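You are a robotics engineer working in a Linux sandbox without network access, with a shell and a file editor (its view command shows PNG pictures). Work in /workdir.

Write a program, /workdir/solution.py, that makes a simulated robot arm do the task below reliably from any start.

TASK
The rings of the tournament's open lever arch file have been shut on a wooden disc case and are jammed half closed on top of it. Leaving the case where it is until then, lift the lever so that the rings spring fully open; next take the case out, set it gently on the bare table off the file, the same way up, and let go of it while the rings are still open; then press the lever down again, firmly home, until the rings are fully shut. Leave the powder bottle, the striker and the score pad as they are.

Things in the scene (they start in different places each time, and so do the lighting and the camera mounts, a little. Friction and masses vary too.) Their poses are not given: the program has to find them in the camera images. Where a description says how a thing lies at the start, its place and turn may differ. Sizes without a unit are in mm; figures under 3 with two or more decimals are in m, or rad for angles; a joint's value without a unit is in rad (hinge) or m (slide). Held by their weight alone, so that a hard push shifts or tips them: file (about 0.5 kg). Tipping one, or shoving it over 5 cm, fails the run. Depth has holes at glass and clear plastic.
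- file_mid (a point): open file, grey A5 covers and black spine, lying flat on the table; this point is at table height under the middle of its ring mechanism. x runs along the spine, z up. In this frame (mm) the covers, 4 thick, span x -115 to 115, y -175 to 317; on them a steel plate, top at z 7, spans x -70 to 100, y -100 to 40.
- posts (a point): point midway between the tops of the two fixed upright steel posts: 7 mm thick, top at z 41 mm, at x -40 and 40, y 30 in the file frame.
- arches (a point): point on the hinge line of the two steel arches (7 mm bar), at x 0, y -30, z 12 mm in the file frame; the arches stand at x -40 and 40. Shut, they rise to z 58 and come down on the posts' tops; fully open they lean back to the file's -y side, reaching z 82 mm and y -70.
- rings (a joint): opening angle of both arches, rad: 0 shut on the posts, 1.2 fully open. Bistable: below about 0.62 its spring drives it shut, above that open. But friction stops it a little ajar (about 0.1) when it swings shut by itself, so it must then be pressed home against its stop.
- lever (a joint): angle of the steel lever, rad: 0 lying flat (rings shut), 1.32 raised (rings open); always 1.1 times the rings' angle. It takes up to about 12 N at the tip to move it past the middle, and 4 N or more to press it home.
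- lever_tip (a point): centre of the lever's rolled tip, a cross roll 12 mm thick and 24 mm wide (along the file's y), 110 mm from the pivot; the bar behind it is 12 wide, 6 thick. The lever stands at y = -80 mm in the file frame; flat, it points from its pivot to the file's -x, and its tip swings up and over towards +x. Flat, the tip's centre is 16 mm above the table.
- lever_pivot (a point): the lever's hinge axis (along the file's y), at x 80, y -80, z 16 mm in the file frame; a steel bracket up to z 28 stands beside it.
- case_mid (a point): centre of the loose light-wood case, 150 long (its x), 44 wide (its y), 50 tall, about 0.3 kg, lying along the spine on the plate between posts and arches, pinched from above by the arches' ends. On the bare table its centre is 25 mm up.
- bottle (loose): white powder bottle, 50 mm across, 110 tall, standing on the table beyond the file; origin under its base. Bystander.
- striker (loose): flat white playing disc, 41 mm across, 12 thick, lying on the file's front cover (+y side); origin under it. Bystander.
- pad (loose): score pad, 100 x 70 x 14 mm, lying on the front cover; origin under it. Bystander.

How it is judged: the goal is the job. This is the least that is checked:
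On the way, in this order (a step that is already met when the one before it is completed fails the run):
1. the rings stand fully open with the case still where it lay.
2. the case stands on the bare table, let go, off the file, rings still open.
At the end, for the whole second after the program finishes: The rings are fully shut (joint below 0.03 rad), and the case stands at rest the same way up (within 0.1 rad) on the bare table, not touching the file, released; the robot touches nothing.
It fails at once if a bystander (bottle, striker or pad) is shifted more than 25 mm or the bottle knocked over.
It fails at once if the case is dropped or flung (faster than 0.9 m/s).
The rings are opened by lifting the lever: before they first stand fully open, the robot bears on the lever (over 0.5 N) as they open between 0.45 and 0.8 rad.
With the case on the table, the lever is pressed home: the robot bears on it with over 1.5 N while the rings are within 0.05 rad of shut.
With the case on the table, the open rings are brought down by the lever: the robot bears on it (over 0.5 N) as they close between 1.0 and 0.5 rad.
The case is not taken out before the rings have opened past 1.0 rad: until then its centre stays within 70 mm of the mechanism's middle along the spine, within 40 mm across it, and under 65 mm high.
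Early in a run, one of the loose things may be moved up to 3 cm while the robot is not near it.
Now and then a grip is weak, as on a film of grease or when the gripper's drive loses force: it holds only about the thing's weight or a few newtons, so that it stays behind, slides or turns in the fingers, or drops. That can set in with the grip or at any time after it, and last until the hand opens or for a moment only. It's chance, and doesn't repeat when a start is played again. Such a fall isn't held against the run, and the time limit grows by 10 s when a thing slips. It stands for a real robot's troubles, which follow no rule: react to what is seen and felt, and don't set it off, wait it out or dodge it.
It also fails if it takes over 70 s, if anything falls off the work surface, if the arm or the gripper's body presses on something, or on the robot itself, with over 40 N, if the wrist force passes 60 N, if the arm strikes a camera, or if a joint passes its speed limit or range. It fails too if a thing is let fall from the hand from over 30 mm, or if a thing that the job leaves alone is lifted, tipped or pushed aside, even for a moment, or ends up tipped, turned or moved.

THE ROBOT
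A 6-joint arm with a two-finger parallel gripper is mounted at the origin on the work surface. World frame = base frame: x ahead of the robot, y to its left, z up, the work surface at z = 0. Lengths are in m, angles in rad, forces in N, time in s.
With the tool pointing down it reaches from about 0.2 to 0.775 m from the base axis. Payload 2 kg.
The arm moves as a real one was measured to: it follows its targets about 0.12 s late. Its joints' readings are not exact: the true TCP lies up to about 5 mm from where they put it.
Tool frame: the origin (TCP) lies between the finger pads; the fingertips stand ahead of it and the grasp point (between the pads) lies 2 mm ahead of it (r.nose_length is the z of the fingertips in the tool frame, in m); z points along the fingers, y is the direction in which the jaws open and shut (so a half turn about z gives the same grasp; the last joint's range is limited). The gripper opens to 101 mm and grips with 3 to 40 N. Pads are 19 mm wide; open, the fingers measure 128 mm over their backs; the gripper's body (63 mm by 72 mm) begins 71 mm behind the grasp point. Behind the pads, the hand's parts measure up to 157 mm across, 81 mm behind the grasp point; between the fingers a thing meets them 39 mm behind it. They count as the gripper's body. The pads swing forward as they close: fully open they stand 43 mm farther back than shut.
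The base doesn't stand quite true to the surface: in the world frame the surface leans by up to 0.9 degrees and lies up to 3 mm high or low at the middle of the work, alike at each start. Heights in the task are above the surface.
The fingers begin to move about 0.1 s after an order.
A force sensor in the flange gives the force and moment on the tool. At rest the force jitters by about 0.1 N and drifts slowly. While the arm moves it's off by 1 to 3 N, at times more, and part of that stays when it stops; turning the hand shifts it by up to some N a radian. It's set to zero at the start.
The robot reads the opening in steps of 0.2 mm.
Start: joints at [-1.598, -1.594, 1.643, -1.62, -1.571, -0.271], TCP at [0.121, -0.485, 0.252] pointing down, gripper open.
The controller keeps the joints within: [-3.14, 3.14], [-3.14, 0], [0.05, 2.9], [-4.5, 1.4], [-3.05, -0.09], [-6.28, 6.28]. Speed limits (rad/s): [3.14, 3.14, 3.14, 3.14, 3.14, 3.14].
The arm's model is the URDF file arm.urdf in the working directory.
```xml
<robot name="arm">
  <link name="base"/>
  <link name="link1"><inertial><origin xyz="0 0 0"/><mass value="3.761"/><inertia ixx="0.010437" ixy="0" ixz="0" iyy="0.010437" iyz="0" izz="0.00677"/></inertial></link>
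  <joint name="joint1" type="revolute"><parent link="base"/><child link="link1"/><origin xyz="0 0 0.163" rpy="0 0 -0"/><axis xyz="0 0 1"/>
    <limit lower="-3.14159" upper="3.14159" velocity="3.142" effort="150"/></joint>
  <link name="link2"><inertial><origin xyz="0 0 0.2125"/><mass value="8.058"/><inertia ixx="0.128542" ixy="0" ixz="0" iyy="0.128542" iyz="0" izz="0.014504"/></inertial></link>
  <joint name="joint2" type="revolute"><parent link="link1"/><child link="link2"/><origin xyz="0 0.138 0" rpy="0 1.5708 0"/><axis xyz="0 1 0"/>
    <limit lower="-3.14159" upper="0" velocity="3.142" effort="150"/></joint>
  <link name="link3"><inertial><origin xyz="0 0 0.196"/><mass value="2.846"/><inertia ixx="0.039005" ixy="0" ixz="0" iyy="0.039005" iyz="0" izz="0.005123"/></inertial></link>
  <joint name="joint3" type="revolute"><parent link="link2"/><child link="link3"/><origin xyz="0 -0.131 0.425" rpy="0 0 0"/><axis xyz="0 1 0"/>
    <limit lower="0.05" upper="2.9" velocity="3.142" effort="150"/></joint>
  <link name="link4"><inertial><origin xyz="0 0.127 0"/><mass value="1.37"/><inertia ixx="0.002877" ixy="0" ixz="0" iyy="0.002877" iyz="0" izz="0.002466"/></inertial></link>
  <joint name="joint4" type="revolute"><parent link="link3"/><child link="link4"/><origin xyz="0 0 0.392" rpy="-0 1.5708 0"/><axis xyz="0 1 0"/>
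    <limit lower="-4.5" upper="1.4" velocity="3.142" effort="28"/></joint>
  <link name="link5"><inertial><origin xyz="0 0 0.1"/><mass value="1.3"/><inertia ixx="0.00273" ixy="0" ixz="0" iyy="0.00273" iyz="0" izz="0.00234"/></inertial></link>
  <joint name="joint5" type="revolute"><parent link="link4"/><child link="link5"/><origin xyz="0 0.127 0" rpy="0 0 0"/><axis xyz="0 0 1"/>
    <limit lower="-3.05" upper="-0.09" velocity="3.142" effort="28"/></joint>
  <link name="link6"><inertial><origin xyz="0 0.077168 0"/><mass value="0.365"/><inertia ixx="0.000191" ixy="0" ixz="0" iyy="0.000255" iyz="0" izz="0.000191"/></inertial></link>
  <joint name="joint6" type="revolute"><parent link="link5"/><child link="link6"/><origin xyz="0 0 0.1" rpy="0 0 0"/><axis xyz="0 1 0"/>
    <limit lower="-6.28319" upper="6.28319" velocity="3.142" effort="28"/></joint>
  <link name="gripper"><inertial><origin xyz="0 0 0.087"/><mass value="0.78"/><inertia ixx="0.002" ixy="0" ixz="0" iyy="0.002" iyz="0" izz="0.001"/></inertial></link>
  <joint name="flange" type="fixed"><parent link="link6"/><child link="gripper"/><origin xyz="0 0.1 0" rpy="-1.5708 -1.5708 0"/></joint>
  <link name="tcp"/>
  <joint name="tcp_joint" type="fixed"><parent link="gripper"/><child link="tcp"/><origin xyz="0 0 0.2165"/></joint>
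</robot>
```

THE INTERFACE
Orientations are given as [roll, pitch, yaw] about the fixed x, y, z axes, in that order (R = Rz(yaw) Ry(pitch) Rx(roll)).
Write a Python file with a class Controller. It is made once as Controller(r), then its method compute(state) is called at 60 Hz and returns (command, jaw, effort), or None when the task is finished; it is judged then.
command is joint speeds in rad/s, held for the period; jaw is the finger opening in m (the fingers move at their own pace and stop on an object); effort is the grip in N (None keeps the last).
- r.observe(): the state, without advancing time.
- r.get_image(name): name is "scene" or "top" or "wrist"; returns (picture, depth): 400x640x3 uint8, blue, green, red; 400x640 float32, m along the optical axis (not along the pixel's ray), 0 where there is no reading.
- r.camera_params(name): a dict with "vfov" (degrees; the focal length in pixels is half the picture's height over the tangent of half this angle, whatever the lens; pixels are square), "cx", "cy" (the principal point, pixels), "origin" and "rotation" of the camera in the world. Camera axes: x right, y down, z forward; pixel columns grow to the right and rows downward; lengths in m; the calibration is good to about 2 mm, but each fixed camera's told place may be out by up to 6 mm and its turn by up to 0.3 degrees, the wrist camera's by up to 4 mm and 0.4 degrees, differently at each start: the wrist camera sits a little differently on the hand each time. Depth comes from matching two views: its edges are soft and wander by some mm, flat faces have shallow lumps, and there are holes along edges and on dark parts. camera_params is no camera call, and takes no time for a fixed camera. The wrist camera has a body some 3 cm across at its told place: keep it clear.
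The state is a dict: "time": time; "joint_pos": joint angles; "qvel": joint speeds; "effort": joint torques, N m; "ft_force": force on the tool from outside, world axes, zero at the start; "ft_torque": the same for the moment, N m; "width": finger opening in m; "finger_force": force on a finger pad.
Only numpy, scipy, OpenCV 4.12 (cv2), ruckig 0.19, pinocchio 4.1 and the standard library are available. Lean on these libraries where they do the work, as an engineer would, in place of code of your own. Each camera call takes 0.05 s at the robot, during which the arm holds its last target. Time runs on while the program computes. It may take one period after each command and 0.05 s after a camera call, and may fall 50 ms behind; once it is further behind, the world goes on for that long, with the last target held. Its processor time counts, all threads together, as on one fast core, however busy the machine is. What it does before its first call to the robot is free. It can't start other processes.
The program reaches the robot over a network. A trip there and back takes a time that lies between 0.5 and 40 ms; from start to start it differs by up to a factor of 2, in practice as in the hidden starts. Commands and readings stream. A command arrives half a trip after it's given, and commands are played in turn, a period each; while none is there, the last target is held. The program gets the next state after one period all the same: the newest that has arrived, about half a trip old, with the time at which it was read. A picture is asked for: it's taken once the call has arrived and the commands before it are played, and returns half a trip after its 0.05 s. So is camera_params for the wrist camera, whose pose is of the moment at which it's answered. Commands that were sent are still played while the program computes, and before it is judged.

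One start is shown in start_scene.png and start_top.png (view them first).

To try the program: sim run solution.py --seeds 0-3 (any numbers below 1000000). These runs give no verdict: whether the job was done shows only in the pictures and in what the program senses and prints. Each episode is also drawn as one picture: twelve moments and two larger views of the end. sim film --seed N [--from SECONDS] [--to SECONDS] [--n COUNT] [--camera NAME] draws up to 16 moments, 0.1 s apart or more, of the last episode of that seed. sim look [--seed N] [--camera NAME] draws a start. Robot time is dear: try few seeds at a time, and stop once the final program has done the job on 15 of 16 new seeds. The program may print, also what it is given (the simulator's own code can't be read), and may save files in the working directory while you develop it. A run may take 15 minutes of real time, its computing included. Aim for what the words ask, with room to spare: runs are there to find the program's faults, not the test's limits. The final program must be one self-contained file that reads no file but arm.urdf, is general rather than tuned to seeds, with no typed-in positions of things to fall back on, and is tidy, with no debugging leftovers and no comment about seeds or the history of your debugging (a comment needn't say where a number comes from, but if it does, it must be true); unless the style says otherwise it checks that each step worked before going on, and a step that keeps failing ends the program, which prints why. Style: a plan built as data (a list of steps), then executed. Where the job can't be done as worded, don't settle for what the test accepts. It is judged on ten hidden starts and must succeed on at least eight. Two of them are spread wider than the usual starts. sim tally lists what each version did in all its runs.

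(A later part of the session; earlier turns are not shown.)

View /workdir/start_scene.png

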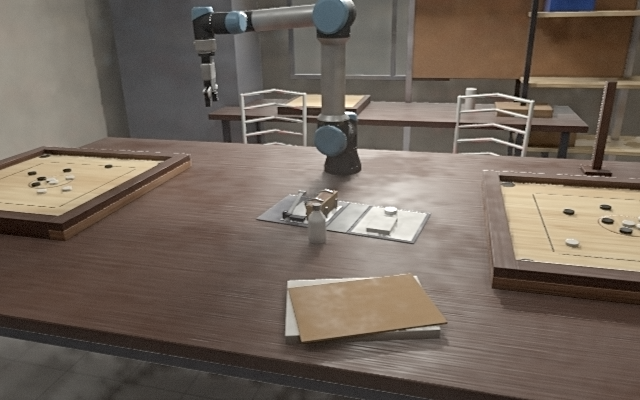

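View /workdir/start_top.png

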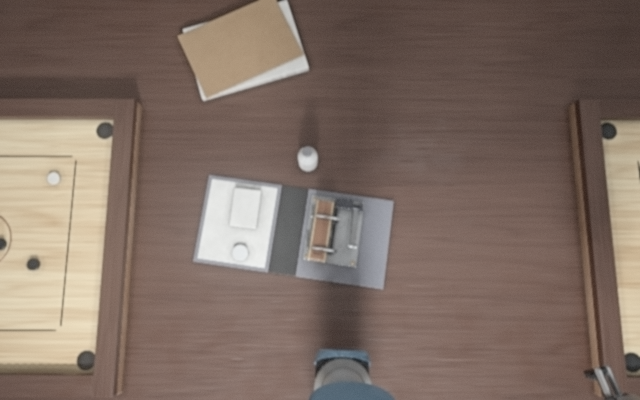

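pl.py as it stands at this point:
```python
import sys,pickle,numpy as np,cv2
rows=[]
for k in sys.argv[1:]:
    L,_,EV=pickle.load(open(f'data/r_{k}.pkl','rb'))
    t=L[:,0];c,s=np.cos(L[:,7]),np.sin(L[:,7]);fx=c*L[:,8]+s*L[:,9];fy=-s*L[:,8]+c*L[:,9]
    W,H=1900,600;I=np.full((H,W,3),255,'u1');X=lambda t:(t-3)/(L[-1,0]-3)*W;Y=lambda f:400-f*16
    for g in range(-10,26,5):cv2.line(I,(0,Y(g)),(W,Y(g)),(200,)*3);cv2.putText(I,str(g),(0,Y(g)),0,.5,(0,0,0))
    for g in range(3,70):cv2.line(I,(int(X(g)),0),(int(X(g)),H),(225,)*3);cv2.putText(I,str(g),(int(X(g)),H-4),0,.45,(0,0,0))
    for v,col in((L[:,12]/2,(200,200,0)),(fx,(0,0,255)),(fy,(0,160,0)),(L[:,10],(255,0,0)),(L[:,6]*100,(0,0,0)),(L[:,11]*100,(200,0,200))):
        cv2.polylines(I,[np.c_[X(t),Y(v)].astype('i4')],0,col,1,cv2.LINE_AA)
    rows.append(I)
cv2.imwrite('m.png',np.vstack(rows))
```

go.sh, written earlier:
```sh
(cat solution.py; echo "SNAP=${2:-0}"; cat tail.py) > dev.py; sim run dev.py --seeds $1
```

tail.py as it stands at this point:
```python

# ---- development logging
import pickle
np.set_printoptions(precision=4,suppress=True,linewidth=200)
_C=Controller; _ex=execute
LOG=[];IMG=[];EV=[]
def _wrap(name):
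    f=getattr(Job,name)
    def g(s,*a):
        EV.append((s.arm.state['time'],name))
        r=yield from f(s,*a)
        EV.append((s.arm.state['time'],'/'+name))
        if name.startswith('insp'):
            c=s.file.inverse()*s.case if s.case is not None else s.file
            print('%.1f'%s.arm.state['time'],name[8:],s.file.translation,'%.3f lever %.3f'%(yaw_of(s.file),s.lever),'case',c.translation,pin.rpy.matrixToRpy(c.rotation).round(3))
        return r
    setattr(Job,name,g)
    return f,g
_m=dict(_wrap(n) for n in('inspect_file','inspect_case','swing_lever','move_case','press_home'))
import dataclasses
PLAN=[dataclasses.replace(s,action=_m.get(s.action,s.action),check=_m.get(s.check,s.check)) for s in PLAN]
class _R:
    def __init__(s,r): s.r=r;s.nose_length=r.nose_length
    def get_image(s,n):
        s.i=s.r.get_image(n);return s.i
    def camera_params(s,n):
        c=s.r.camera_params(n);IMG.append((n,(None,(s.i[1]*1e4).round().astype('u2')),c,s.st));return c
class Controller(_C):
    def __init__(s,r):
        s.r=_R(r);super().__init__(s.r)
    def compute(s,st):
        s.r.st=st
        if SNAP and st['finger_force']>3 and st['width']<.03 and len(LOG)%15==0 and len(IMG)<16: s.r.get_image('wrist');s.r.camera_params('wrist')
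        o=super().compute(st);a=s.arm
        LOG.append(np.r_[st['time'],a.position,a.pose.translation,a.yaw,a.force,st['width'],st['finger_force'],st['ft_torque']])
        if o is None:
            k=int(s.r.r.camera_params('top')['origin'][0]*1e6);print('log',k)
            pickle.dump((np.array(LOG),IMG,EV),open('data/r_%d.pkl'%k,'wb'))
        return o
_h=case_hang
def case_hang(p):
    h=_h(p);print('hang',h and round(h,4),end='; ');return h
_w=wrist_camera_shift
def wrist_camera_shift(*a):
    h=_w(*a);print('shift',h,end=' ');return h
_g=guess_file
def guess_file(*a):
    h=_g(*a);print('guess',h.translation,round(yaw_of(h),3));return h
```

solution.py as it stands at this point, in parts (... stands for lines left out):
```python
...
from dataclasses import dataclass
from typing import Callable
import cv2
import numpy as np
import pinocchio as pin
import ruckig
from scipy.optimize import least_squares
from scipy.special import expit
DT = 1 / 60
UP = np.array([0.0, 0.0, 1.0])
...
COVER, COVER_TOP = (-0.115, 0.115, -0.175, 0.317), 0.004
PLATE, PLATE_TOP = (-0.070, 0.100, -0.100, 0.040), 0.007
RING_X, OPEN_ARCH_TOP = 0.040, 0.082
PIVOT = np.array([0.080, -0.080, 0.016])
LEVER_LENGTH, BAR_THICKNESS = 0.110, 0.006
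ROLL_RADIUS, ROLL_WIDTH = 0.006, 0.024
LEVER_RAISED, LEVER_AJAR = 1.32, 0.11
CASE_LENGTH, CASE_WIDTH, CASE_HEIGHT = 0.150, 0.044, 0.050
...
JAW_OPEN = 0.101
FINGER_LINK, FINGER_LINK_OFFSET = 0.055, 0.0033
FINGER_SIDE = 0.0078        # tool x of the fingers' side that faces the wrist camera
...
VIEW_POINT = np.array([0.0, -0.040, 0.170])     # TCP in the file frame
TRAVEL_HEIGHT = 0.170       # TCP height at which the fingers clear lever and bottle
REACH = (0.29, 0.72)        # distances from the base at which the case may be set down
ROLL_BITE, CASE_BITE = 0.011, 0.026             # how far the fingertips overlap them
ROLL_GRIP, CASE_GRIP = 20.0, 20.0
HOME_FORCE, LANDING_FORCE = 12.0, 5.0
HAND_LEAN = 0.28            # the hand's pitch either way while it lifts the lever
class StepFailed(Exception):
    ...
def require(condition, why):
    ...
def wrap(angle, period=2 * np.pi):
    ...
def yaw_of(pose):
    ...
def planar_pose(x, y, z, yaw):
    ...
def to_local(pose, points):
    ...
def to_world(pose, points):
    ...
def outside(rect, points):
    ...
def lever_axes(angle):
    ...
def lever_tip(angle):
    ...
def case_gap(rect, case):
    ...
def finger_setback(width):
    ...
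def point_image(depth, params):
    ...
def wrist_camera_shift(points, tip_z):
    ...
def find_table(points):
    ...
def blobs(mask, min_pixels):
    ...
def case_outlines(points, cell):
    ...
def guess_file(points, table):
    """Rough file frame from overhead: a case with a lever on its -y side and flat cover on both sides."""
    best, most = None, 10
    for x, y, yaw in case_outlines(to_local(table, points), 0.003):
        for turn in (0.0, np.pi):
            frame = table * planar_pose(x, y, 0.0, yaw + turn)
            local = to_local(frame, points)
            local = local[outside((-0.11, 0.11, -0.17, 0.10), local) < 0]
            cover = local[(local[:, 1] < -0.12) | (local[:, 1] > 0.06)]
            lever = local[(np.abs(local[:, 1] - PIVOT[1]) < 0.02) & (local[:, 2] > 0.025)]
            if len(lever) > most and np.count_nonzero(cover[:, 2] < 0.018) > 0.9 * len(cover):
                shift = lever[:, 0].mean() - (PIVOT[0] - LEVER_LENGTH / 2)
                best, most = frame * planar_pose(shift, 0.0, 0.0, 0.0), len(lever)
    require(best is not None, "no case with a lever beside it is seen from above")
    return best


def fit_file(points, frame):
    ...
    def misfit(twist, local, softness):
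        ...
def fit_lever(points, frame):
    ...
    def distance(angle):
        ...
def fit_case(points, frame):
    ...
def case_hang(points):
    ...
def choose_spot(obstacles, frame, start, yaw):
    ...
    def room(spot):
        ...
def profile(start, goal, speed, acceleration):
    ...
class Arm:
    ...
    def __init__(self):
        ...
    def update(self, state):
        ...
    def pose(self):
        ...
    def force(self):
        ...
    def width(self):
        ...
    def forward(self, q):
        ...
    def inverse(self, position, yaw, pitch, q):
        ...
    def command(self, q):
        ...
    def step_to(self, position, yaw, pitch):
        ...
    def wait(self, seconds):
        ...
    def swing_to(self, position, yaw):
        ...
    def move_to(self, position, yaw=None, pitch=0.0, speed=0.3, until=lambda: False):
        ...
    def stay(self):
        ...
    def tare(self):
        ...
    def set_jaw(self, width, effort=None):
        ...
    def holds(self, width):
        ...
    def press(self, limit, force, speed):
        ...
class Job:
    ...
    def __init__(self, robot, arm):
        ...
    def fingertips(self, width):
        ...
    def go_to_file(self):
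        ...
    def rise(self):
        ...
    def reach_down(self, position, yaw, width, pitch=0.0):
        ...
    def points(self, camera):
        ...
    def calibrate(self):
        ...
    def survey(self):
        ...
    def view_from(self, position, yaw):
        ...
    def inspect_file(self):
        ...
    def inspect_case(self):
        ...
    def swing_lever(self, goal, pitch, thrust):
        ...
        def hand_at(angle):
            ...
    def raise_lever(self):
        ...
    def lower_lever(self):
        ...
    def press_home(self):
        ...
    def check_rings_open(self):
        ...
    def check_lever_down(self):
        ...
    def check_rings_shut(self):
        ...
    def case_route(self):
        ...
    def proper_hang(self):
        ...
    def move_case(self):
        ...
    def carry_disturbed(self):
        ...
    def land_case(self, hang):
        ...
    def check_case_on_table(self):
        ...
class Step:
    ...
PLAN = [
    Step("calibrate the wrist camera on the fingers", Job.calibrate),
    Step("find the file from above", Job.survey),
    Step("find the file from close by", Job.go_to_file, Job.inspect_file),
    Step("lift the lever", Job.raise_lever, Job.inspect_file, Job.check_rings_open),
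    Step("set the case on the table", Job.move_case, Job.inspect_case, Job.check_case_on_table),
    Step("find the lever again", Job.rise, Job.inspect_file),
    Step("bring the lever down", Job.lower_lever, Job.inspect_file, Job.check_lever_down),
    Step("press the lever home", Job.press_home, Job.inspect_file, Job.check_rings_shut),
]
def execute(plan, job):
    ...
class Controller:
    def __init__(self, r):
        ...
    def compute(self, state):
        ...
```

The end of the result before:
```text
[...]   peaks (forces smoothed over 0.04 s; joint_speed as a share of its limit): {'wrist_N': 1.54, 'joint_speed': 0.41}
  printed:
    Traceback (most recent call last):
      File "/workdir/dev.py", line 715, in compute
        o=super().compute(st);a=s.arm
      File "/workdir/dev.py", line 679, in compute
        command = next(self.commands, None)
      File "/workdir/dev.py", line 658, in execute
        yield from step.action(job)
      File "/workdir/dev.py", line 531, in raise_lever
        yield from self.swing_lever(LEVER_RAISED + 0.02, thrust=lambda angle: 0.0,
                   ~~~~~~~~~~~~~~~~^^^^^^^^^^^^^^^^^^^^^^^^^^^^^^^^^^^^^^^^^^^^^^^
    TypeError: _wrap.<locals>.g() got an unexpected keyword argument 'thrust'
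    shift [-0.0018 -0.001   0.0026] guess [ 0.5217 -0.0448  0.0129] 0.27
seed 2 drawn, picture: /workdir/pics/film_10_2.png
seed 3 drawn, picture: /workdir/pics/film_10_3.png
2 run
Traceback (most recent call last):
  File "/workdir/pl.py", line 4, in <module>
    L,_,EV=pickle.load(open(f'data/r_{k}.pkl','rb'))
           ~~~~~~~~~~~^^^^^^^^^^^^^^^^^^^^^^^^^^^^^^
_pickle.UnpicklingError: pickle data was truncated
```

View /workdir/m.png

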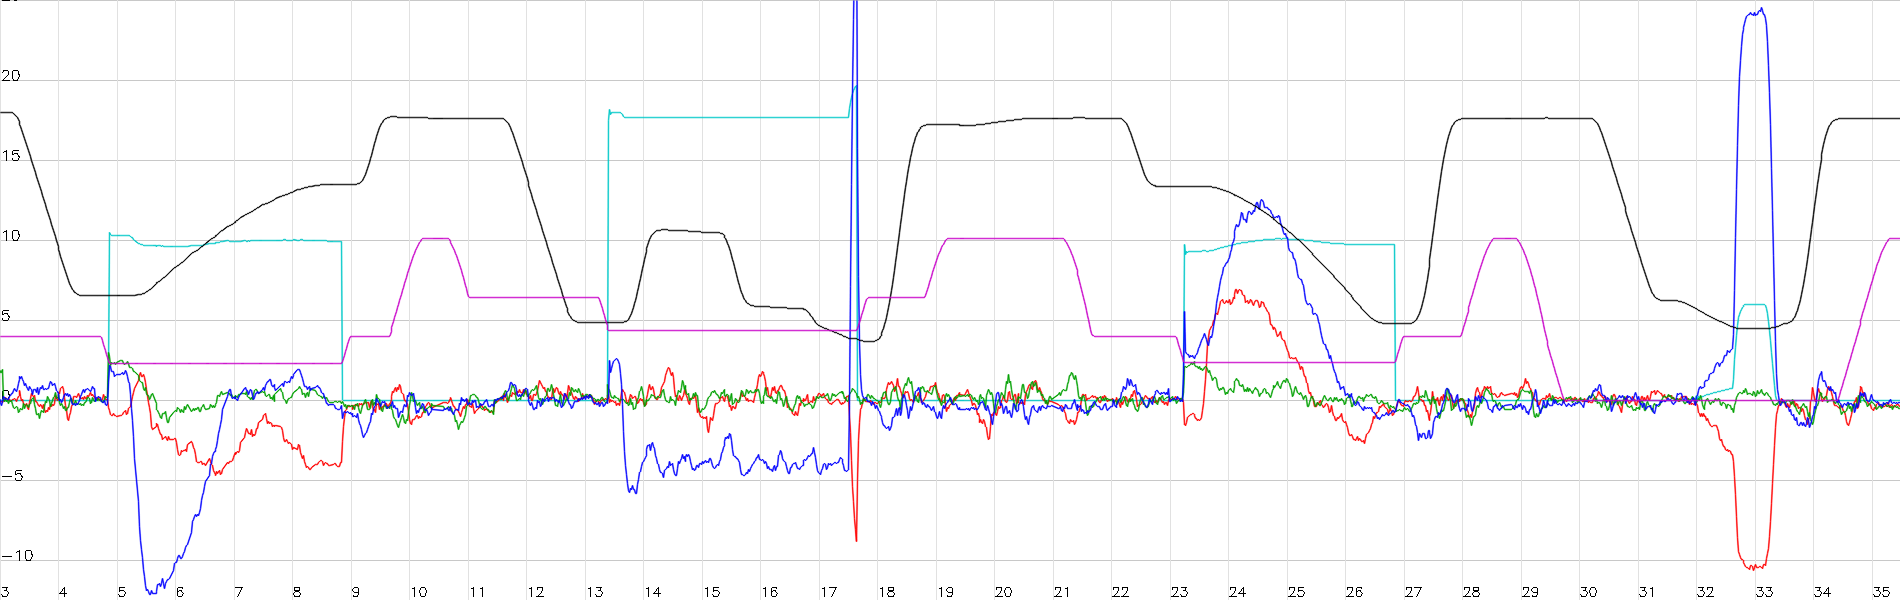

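```bash
cd /workdir; rm data/r_*; sed -i 's/def g(s,\*a):/def g(s,*a,**k):/; s/f(s,\*a)/f(s,*a,**k)/; s/check=_m.get(s.check,s.check)/look=_m.get(s.look,s.look)/' tail.py
sed -i 's/shift = lever\[:, 0\].mean() - (PIVOT\[0\] - LEVER_LENGTH \/ 2)/shift = np.percentile(lever[:, 0], 2) - lever_tip(0.0)[0]/' solution.py
sh go.sh 2-3; python3 pl.py $(ls -t data | head -2 | tr -dc '0-9\n')
```

View /workdir/m.png

```text
seed 2: ran (39.35 s, 0.35 s of it while the program computed)
  peaks (forces smoothed over 0.04 s; joint_speed as a share of its limit): {'wrist_N': 21.14, 'joint_speed': 0.41}
  printed:
    shift [ 0.0015 -0.0013  0.0002] guess [ 0.6494 -0.0233  0.01  ] -0.231
    2.0 file [ 0.6341 -0.0269  0.0059] -0.195 lever 0.368 case [0.0031 0.0012 0.0576] [ 0.005  0.001 -0.021]
    10.5 file [ 0.6352 -0.0276  0.0059] -0.189 lever 1.316 case [0.0032 0.0016 0.0575] [-0.005  0.001 -0.017]
    hang 0.0358; hang 0.0362; hang 0.0362; hang 0.0361; 21.0 case [ 0.6352 -0.0276  0.0059] -0.189 lever 1.316 case [-0.2348  0.0011  0.0513] [ 0.001  0.002 -0.023]
    22.5 file [ 0.6355 -0.0279  0.0059] -0.188 lever 1.312 case [ 0.6355 -0.0279  0.0059] [-0.006 -0.015 -0.188]
    30.7 file [ 0.6354 -0.0277  0.0059] -0.189 lever 0.100 case [ 0.6354 -0.0277  0.0059] [-0.006 -0.015 -0.189]
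    37.9 file [ 0.6357 -0.0277  0.0059] -0.187 lever -0.004 case [ 0.6357 -0.0277  0.0059] [-0.006 -0.015 -0.187]
    Done: the case is on the table and the rings are shut.
    log 347242
seed 3: ran (39.58 s, 0.36 s of it while the program computed)
  peaks (forces smoothed over 0.04 s; joint_speed as a share of its limit): {'wrist_N': 22.61, 'joint_speed': 0.41}
  printed:
    shift [-0.0018 -0.001   0.0026] guess [ 0.5463 -0.038   0.013 ] 0.27
    1.9 file [ 0.543  -0.039   0.0047] 0.274 lever 0.368 case [-0.0088  0.0004  0.0575] [-0.002  0.    -0.021]
    10.5 file [ 0.5438 -0.0391  0.0047] 0.279 lever 1.320 case [-0.0096  0.0011  0.0574] [ 0.    -0.001 -0.011]
    hang 0.0357; hang 0.0361; hang 0.0365; hang 0.0362; 21.1 case [ 0.5438 -0.0391  0.0047] 0.279 lever 1.320 case [-0.2345  0.0018  0.0504] [-0.007  0.002 -0.013]
    22.6 file [ 0.5442 -0.0388  0.0047] 0.280 lever 1.316 case [ 0.5442 -0.0388  0.0047] [-0.006 -0.01   0.28 ]
    30.9 file [ 0.5438 -0.0389  0.0047] 0.279 lever 0.100 case [ 0.5438 -0.0389  0.0047] [-0.006 -0.01   0.279]
    38.1 file [ 0.5439 -0.039   0.0047] 0.282 lever 0.000 case [ 0.5439 -0.039   0.0047] [-0.006 -0.01   0.282]
    Done: the case is on the table and the rings are shut.
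    log 360264
seed 2 drawn, picture: /workdir/pics/film_12_2.png
seed 3 drawn, picture: /workdir/pics/film_12_3.png
2 run
```

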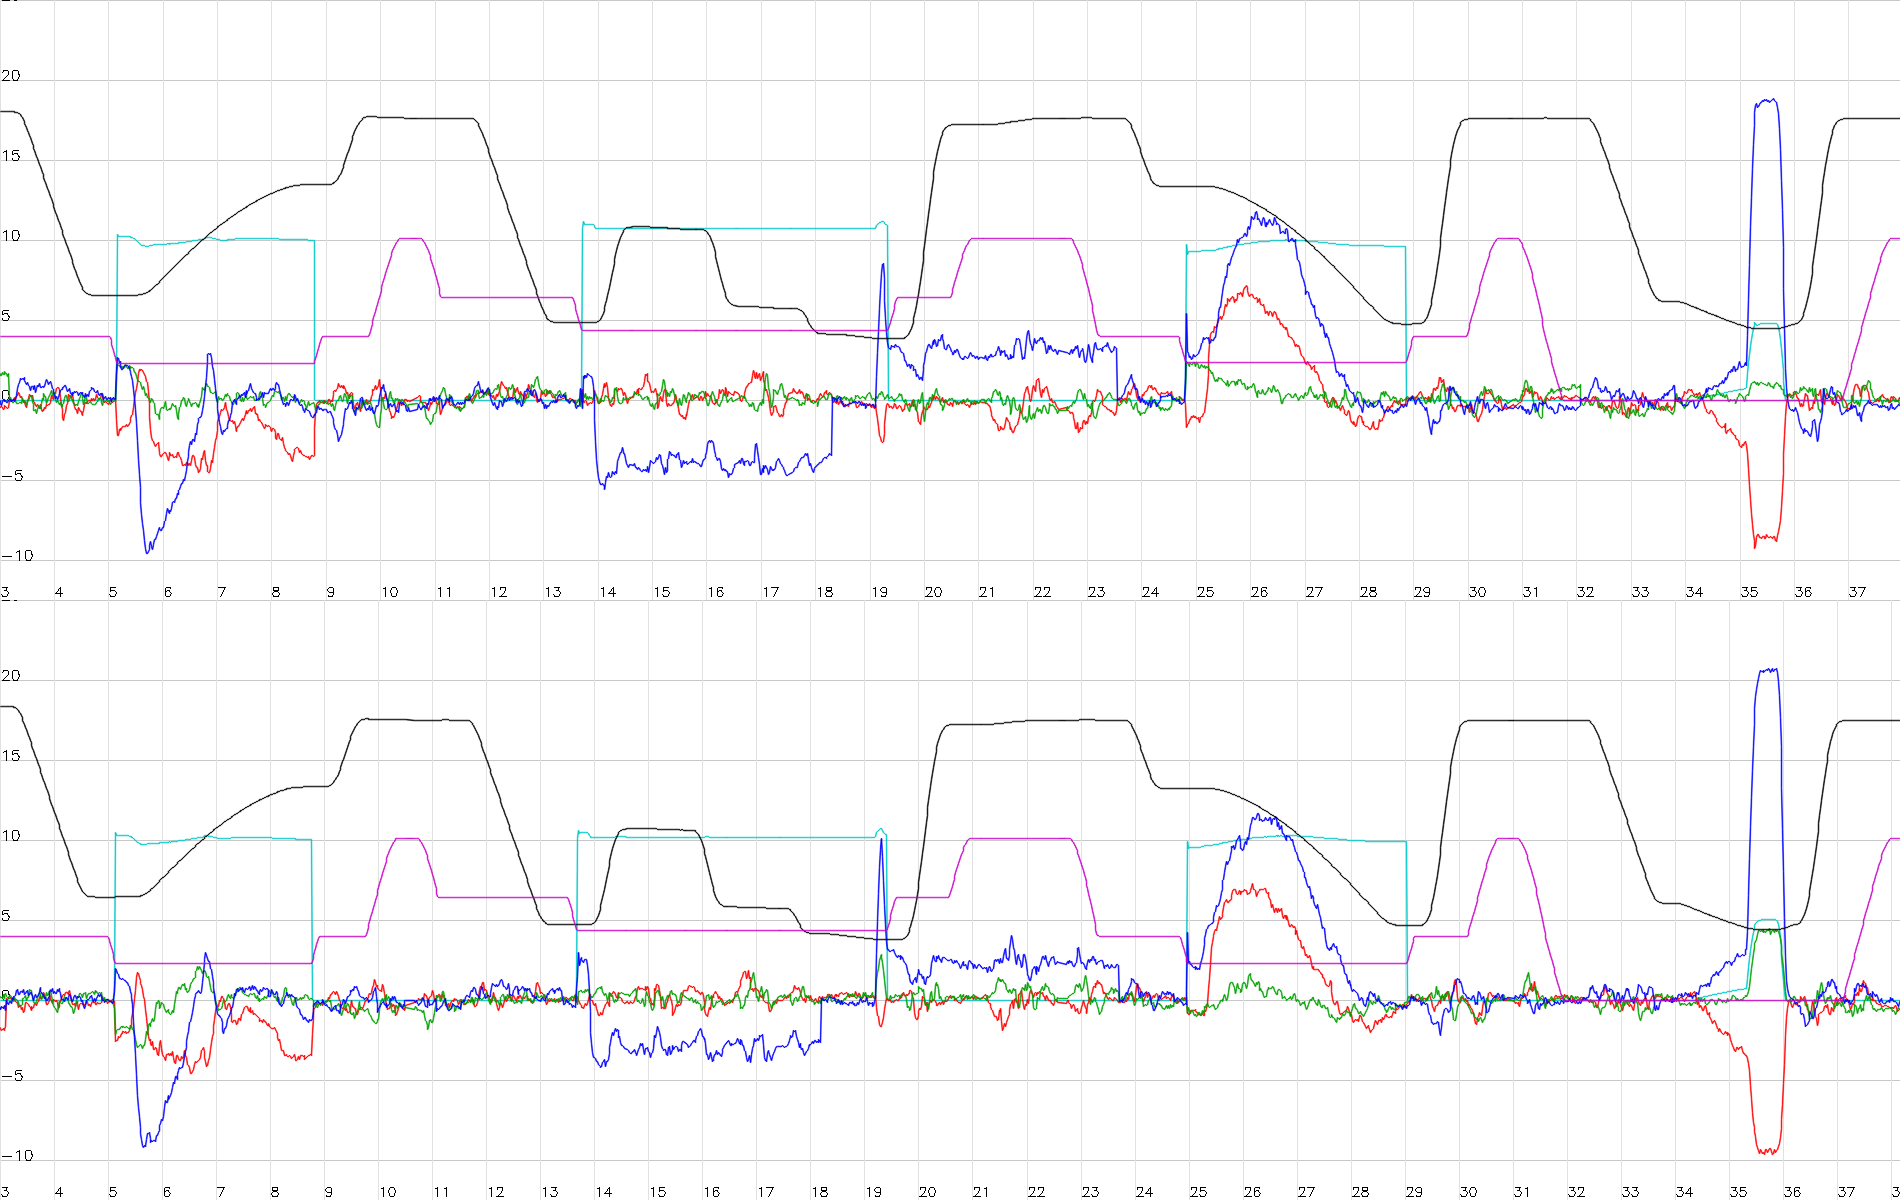

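```bash
cd /workdir; cat > cap.py <<'E'
from solution import *
import pickle,glob
rng=np.random.default_rng(0)
for f in glob.glob('data/r_*'):
  L,I,_=pickle.load(open(f,'rb'));Q=[point_image((i[1]*1e-4).astype('f4'),c) for n,i,c,s in I[:3]]
  F=fit_file(Q[2],guess_file(Q[1],find_table(Q[1])));e=[]
  for k in range(30):
    d=rng.uniform(-1,1,4)*[.045,.04,.012,.12]
    try:G=F.inverse()*fit_file(Q[2],F*planar_pose(*d));e.append(np.linalg.norm(G.translation))
    except StepFailed as x:print(d.round(3),x)
  print(np.sort(e)[-5:].round(4))
E
python3 cap.py; sed -i "s/if s.case is not None else s.file/if s.case is not None else pin.SE3.Identity()/" tail.py; sh go.sh 4-9
```

```text
[0.     0.0001 0.0001 0.0001 0.0001]
[0. 0. 0. 0. 0.]
seed 4: ran (39.54 s, 0.36 s of it while the program computed)
  peaks (forces smoothed over 0.04 s; joint_speed as a share of its limit): {'wrist_N': 22.97, 'joint_speed': 0.41}
  printed:
    shift [-0.0019 -0.001  -0.0023] guess [ 0.6106  0.0114 -0.0009] 0.012
    2.0 file [0.6084 0.0117 0.0058] 0.041 lever 0.368 case [ 0.004  -0.0002  0.0575] [ 0.002  0.    -0.017]
    10.4 file [0.6098 0.0114 0.0059] 0.047 lever 1.316 case [0.0032 0.0007 0.0574] [-0.003 -0.    -0.014]
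    hang 0.0359; hang 0.0366; hang 0.0367; hang 0.0358; 21.1 case [0.6098 0.0114 0.0059] 0.047 lever 1.316 case [-0.2344  0.0012  0.0505] [ 0.001  0.002 -0.011]
    22.6 file [0.6099 0.0113 0.0059] 0.051 lever 1.316 case [0. 0. 0.] [ 0. -0.  0.]
    30.8 file [0.6096 0.0113 0.0059] 0.048 lever 0.104 case [0. 0. 0.] [ 0. -0.  0.]
    38.1 file [0.6098 0.0115 0.0059] 0.050 lever -0.004 case [0. 0. 0.] [ 0. -0.  0.]
    Done: the case is on the table and the rings are shut.
    log 336884
seed 5: ran (39.51 s, 0.39 s of it while the program computed)
  peaks (forces smoothed over 0.04 s; joint_speed as a share of its limit): {'wrist_N': 27.06, 'joint_speed': 0.41}
  printed:
    shift [-0.0036 -0.0018 -0.0014] guess [ 0.4879  0.0593 -0.0081] 0.377
    2.0 file [0.485  0.0543 0.0028] 0.376 lever 0.368 case [-0.0105  0.0016  0.0577] [ 0.002 -0.002 -0.002]
    10.9 file [0.4865 0.0544 0.0027] 0.383 lever 1.316 case [-0.0107  0.0022  0.0576] [ 0.005 -0.001  0.005]
    hang 0.0353; hang 0.0355; hang 0.0362; hang 0.0359; 21.2 case [0.4865 0.0544 0.0027] 0.383 lever 1.316 case [-0.2348 -0.0376  0.0511] [-0.002  0.002  0.005]
    22.6 file [0.4866 0.0545 0.0028] 0.382 lever 1.316 case [0. 0. 0.] [ 0. -0.  0.]
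    30.9 file [0.4863 0.0546 0.0028] 0.381 lever 0.100 case [0. 0. 0.] [ 0. -0.  0.]
    38.1 file [0.4863 0.0543 0.0028] 0.382 lever -0.004 case [0. 0. 0.] [ 0. -0.  0.]
    Done: the case is on the table and the rings are shut.
    log 345880
seed 6: ran (39.64 s, 0.34 s of it while the program computed)
  peaks (forces smoothed over 0.04 s; joint_speed as a share of its limit): {'wrist_N': 24.19, 'joint_speed': 0.41}
  printed:
    shift [-0.0016 -0.0021  0.0028] guess [ 0.5737 -0.1085  0.0095] 0.036
    1.8 file [ 0.5673 -0.11    0.0064] 0.041 lever 0.368 case [0.0127 0.0008 0.0576] [-0.014  0.    -0.003]
    10.4 file [ 0.5679 -0.11    0.0064] 0.045 lever 1.316 case [0.0122 0.0015 0.0574] [-0.007 -0.001 -0.009]
    hang 0.0358; hang 0.0365; hang 0.0369; hang 0.0364; 21.2 case [ 0.5679 -0.11    0.0064] 0.045 lever 1.316 case [-0.2344  0.0021  0.0504] [ 0.001  0.    -0.006]
    22.7 file [ 0.5682 -0.1101  0.0065] 0.044 lever 1.316 case [0. 0. 0.] [ 0. -0.  0.]
    30.9 file [ 0.5677 -0.1102  0.0064] 0.045 lever 0.100 case [0. 0. 0.] [ 0. -0.  0.]
    38.2 file [ 0.5681 -0.1101  0.0065] 0.045 lever -0.004 case [0. 0. 0.] [ 0. -0.  0.]
    Done: the case is on the table and the rings are shut.
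    log 373026
seed 7: ran (39.85 s, 0.38 s of it while the program computed)
  peaks (forces smoothed over 0.04 s; joint_speed as a share of its limit): {'wrist_N': 19.69, 'joint_speed': 0.41}
  printed:
    shift [-0.0016  0.0002  0.0014] guess [0.5872 0.0638 0.0012] 0.099
    2.1 file [0.5819 0.0608 0.0057] 0.110 lever 0.368 case [-0.0032  0.0013  0.0574] [-0.003  0.001  0.014]
    10.5 file [0.5834 0.0604 0.0057] 0.118 lever 1.312 case [-0.0037  0.002   0.0574] [-0.006  0.     0.008]
    hang 0.0356; hang 0.0362; hang 0.0365; hang 0.0363; 21.4 case [0.5834 0.0604 0.0057] 0.118 lever 1.312 case [-0.2346  0.002   0.05  ] [0.003 0.002 0.012]
    22.8 file [0.5834 0.0605 0.0058] 0.119 lever 1.312 case [0. 0. 0.] [ 0. -0.  0.]
    31.1 file [0.5828 0.0605 0.0058] 0.116 lever 0.100 case [0. 0. 0.] [ 0. -0.  0.]
    38.4 file [0.5831 0.0605 0.0057] 0.118 lever 0.000 case [0. 0. 0.] [ 0. -0.  0.]
    Done: the case is on the table and the rings are shut.
    log 332780
seed 8: ran (40.18 s, 0.38 s of it while the program computed)
  peaks (forces smoothed over 0.04 s; joint_speed as a share of its limit): {'wrist_N': 24.57, 'joint_speed': 0.41}
  printed:
    shift [-0.0005  0.0006  0.0004] guess [0.4517 0.0616 0.0052] 0.136
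    2.0 file [0.4472 0.061  0.0039] 0.143 lever 0.368 case [0.0091 0.0004 0.0576] [ 0.003  0.002 -0.001]
    10.5 file [0.4487 0.0604 0.0039] 0.152 lever 1.316 case [0.0097 0.0011 0.0575] [ 0.004  0.    -0.003]
    hang 0.0358; hang 0.0358; hang 0.0361; hang 0.0357; 21.8 case [0.4487 0.0604 0.0039] 0.152 lever 1.316 case [-0.2346 -0.1891  0.0503] [-0.009  0.003 -0.003]
    23.2 file [0.449  0.0605 0.0039] 0.153 lever 1.312 case [0. 0. 0.] [ 0. -0.  0.]
    31.5 file [0.4486 0.0604 0.0039] 0.150 lever 0.100 case [0. 0. 0.] [ 0. -0.  0.]
    38.8 file [0.4489 0.0604 0.0039] 0.153 lever -0.004 case [0. 0. 0.] [ 0. -0.  0.]
    Done: the case is on the table and the rings are shut.
    log 367841
seed 9: ran (39.19 s, 0.35 s of it while the program computed)
  peaks (forces smoothed over 0.04 s; joint_speed as a share of its limit): {'wrist_N': 27.16, 'joint_speed': 0.41}
  printed:
    shift [-0.0013 -0.0025  0.0008] guess [ 0.4834 -0.1092  0.0058] -0.261
    1.8 file [ 0.4737 -0.1144  0.004 ] -0.266 lever 0.364 case [0.006  0.002  0.0577] [ 0.003 -0.002  0.026]
    10.3 file [ 0.4741 -0.115   0.0041] -0.259 lever 1.324 case [0.0063 0.0028 0.0577] [-0.    -0.     0.021]
    hang 0.0356; hang 0.0362; hang 0.0367; hang 0.0362; 20.7 case [ 0.4741 -0.115   0.0041] -0.259 lever 1.324 case [-0.2351 -0.1568  0.0521] [-0.004  0.003  0.012]
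    22.2 file [ 0.4743 -0.1149  0.0041] -0.258 lever 1.320 case [0. 0. 0.] [ 0. -0.  0.]
    30.5 file [ 0.4742 -0.1147  0.0041] -0.259 lever 0.100 case [0. 0. 0.] [ 0. -0.  0.]
    37.8 file [ 0.4742 -0.1148  0.0041] -0.258 lever -0.004 case [0. 0. 0.] [ 0. -0.  0.]
    Done: the case is on the table and the rings are shut.
    log 346184
seed 4 drawn, picture: /workdir/pics/film_18_4.png
seed 5 drawn, picture: /workdir/pics/film_18_5.png
seed 6 drawn, picture: /workdir/pics/film_18_6.png
seed 7 drawn, picture: /workdir/pics/film_18_7.png
seed 8 drawn, picture: /workdir/pics/film_18_8.png
seed 9 drawn, picture: /workdir/pics/film_18_9.png
6 run
```

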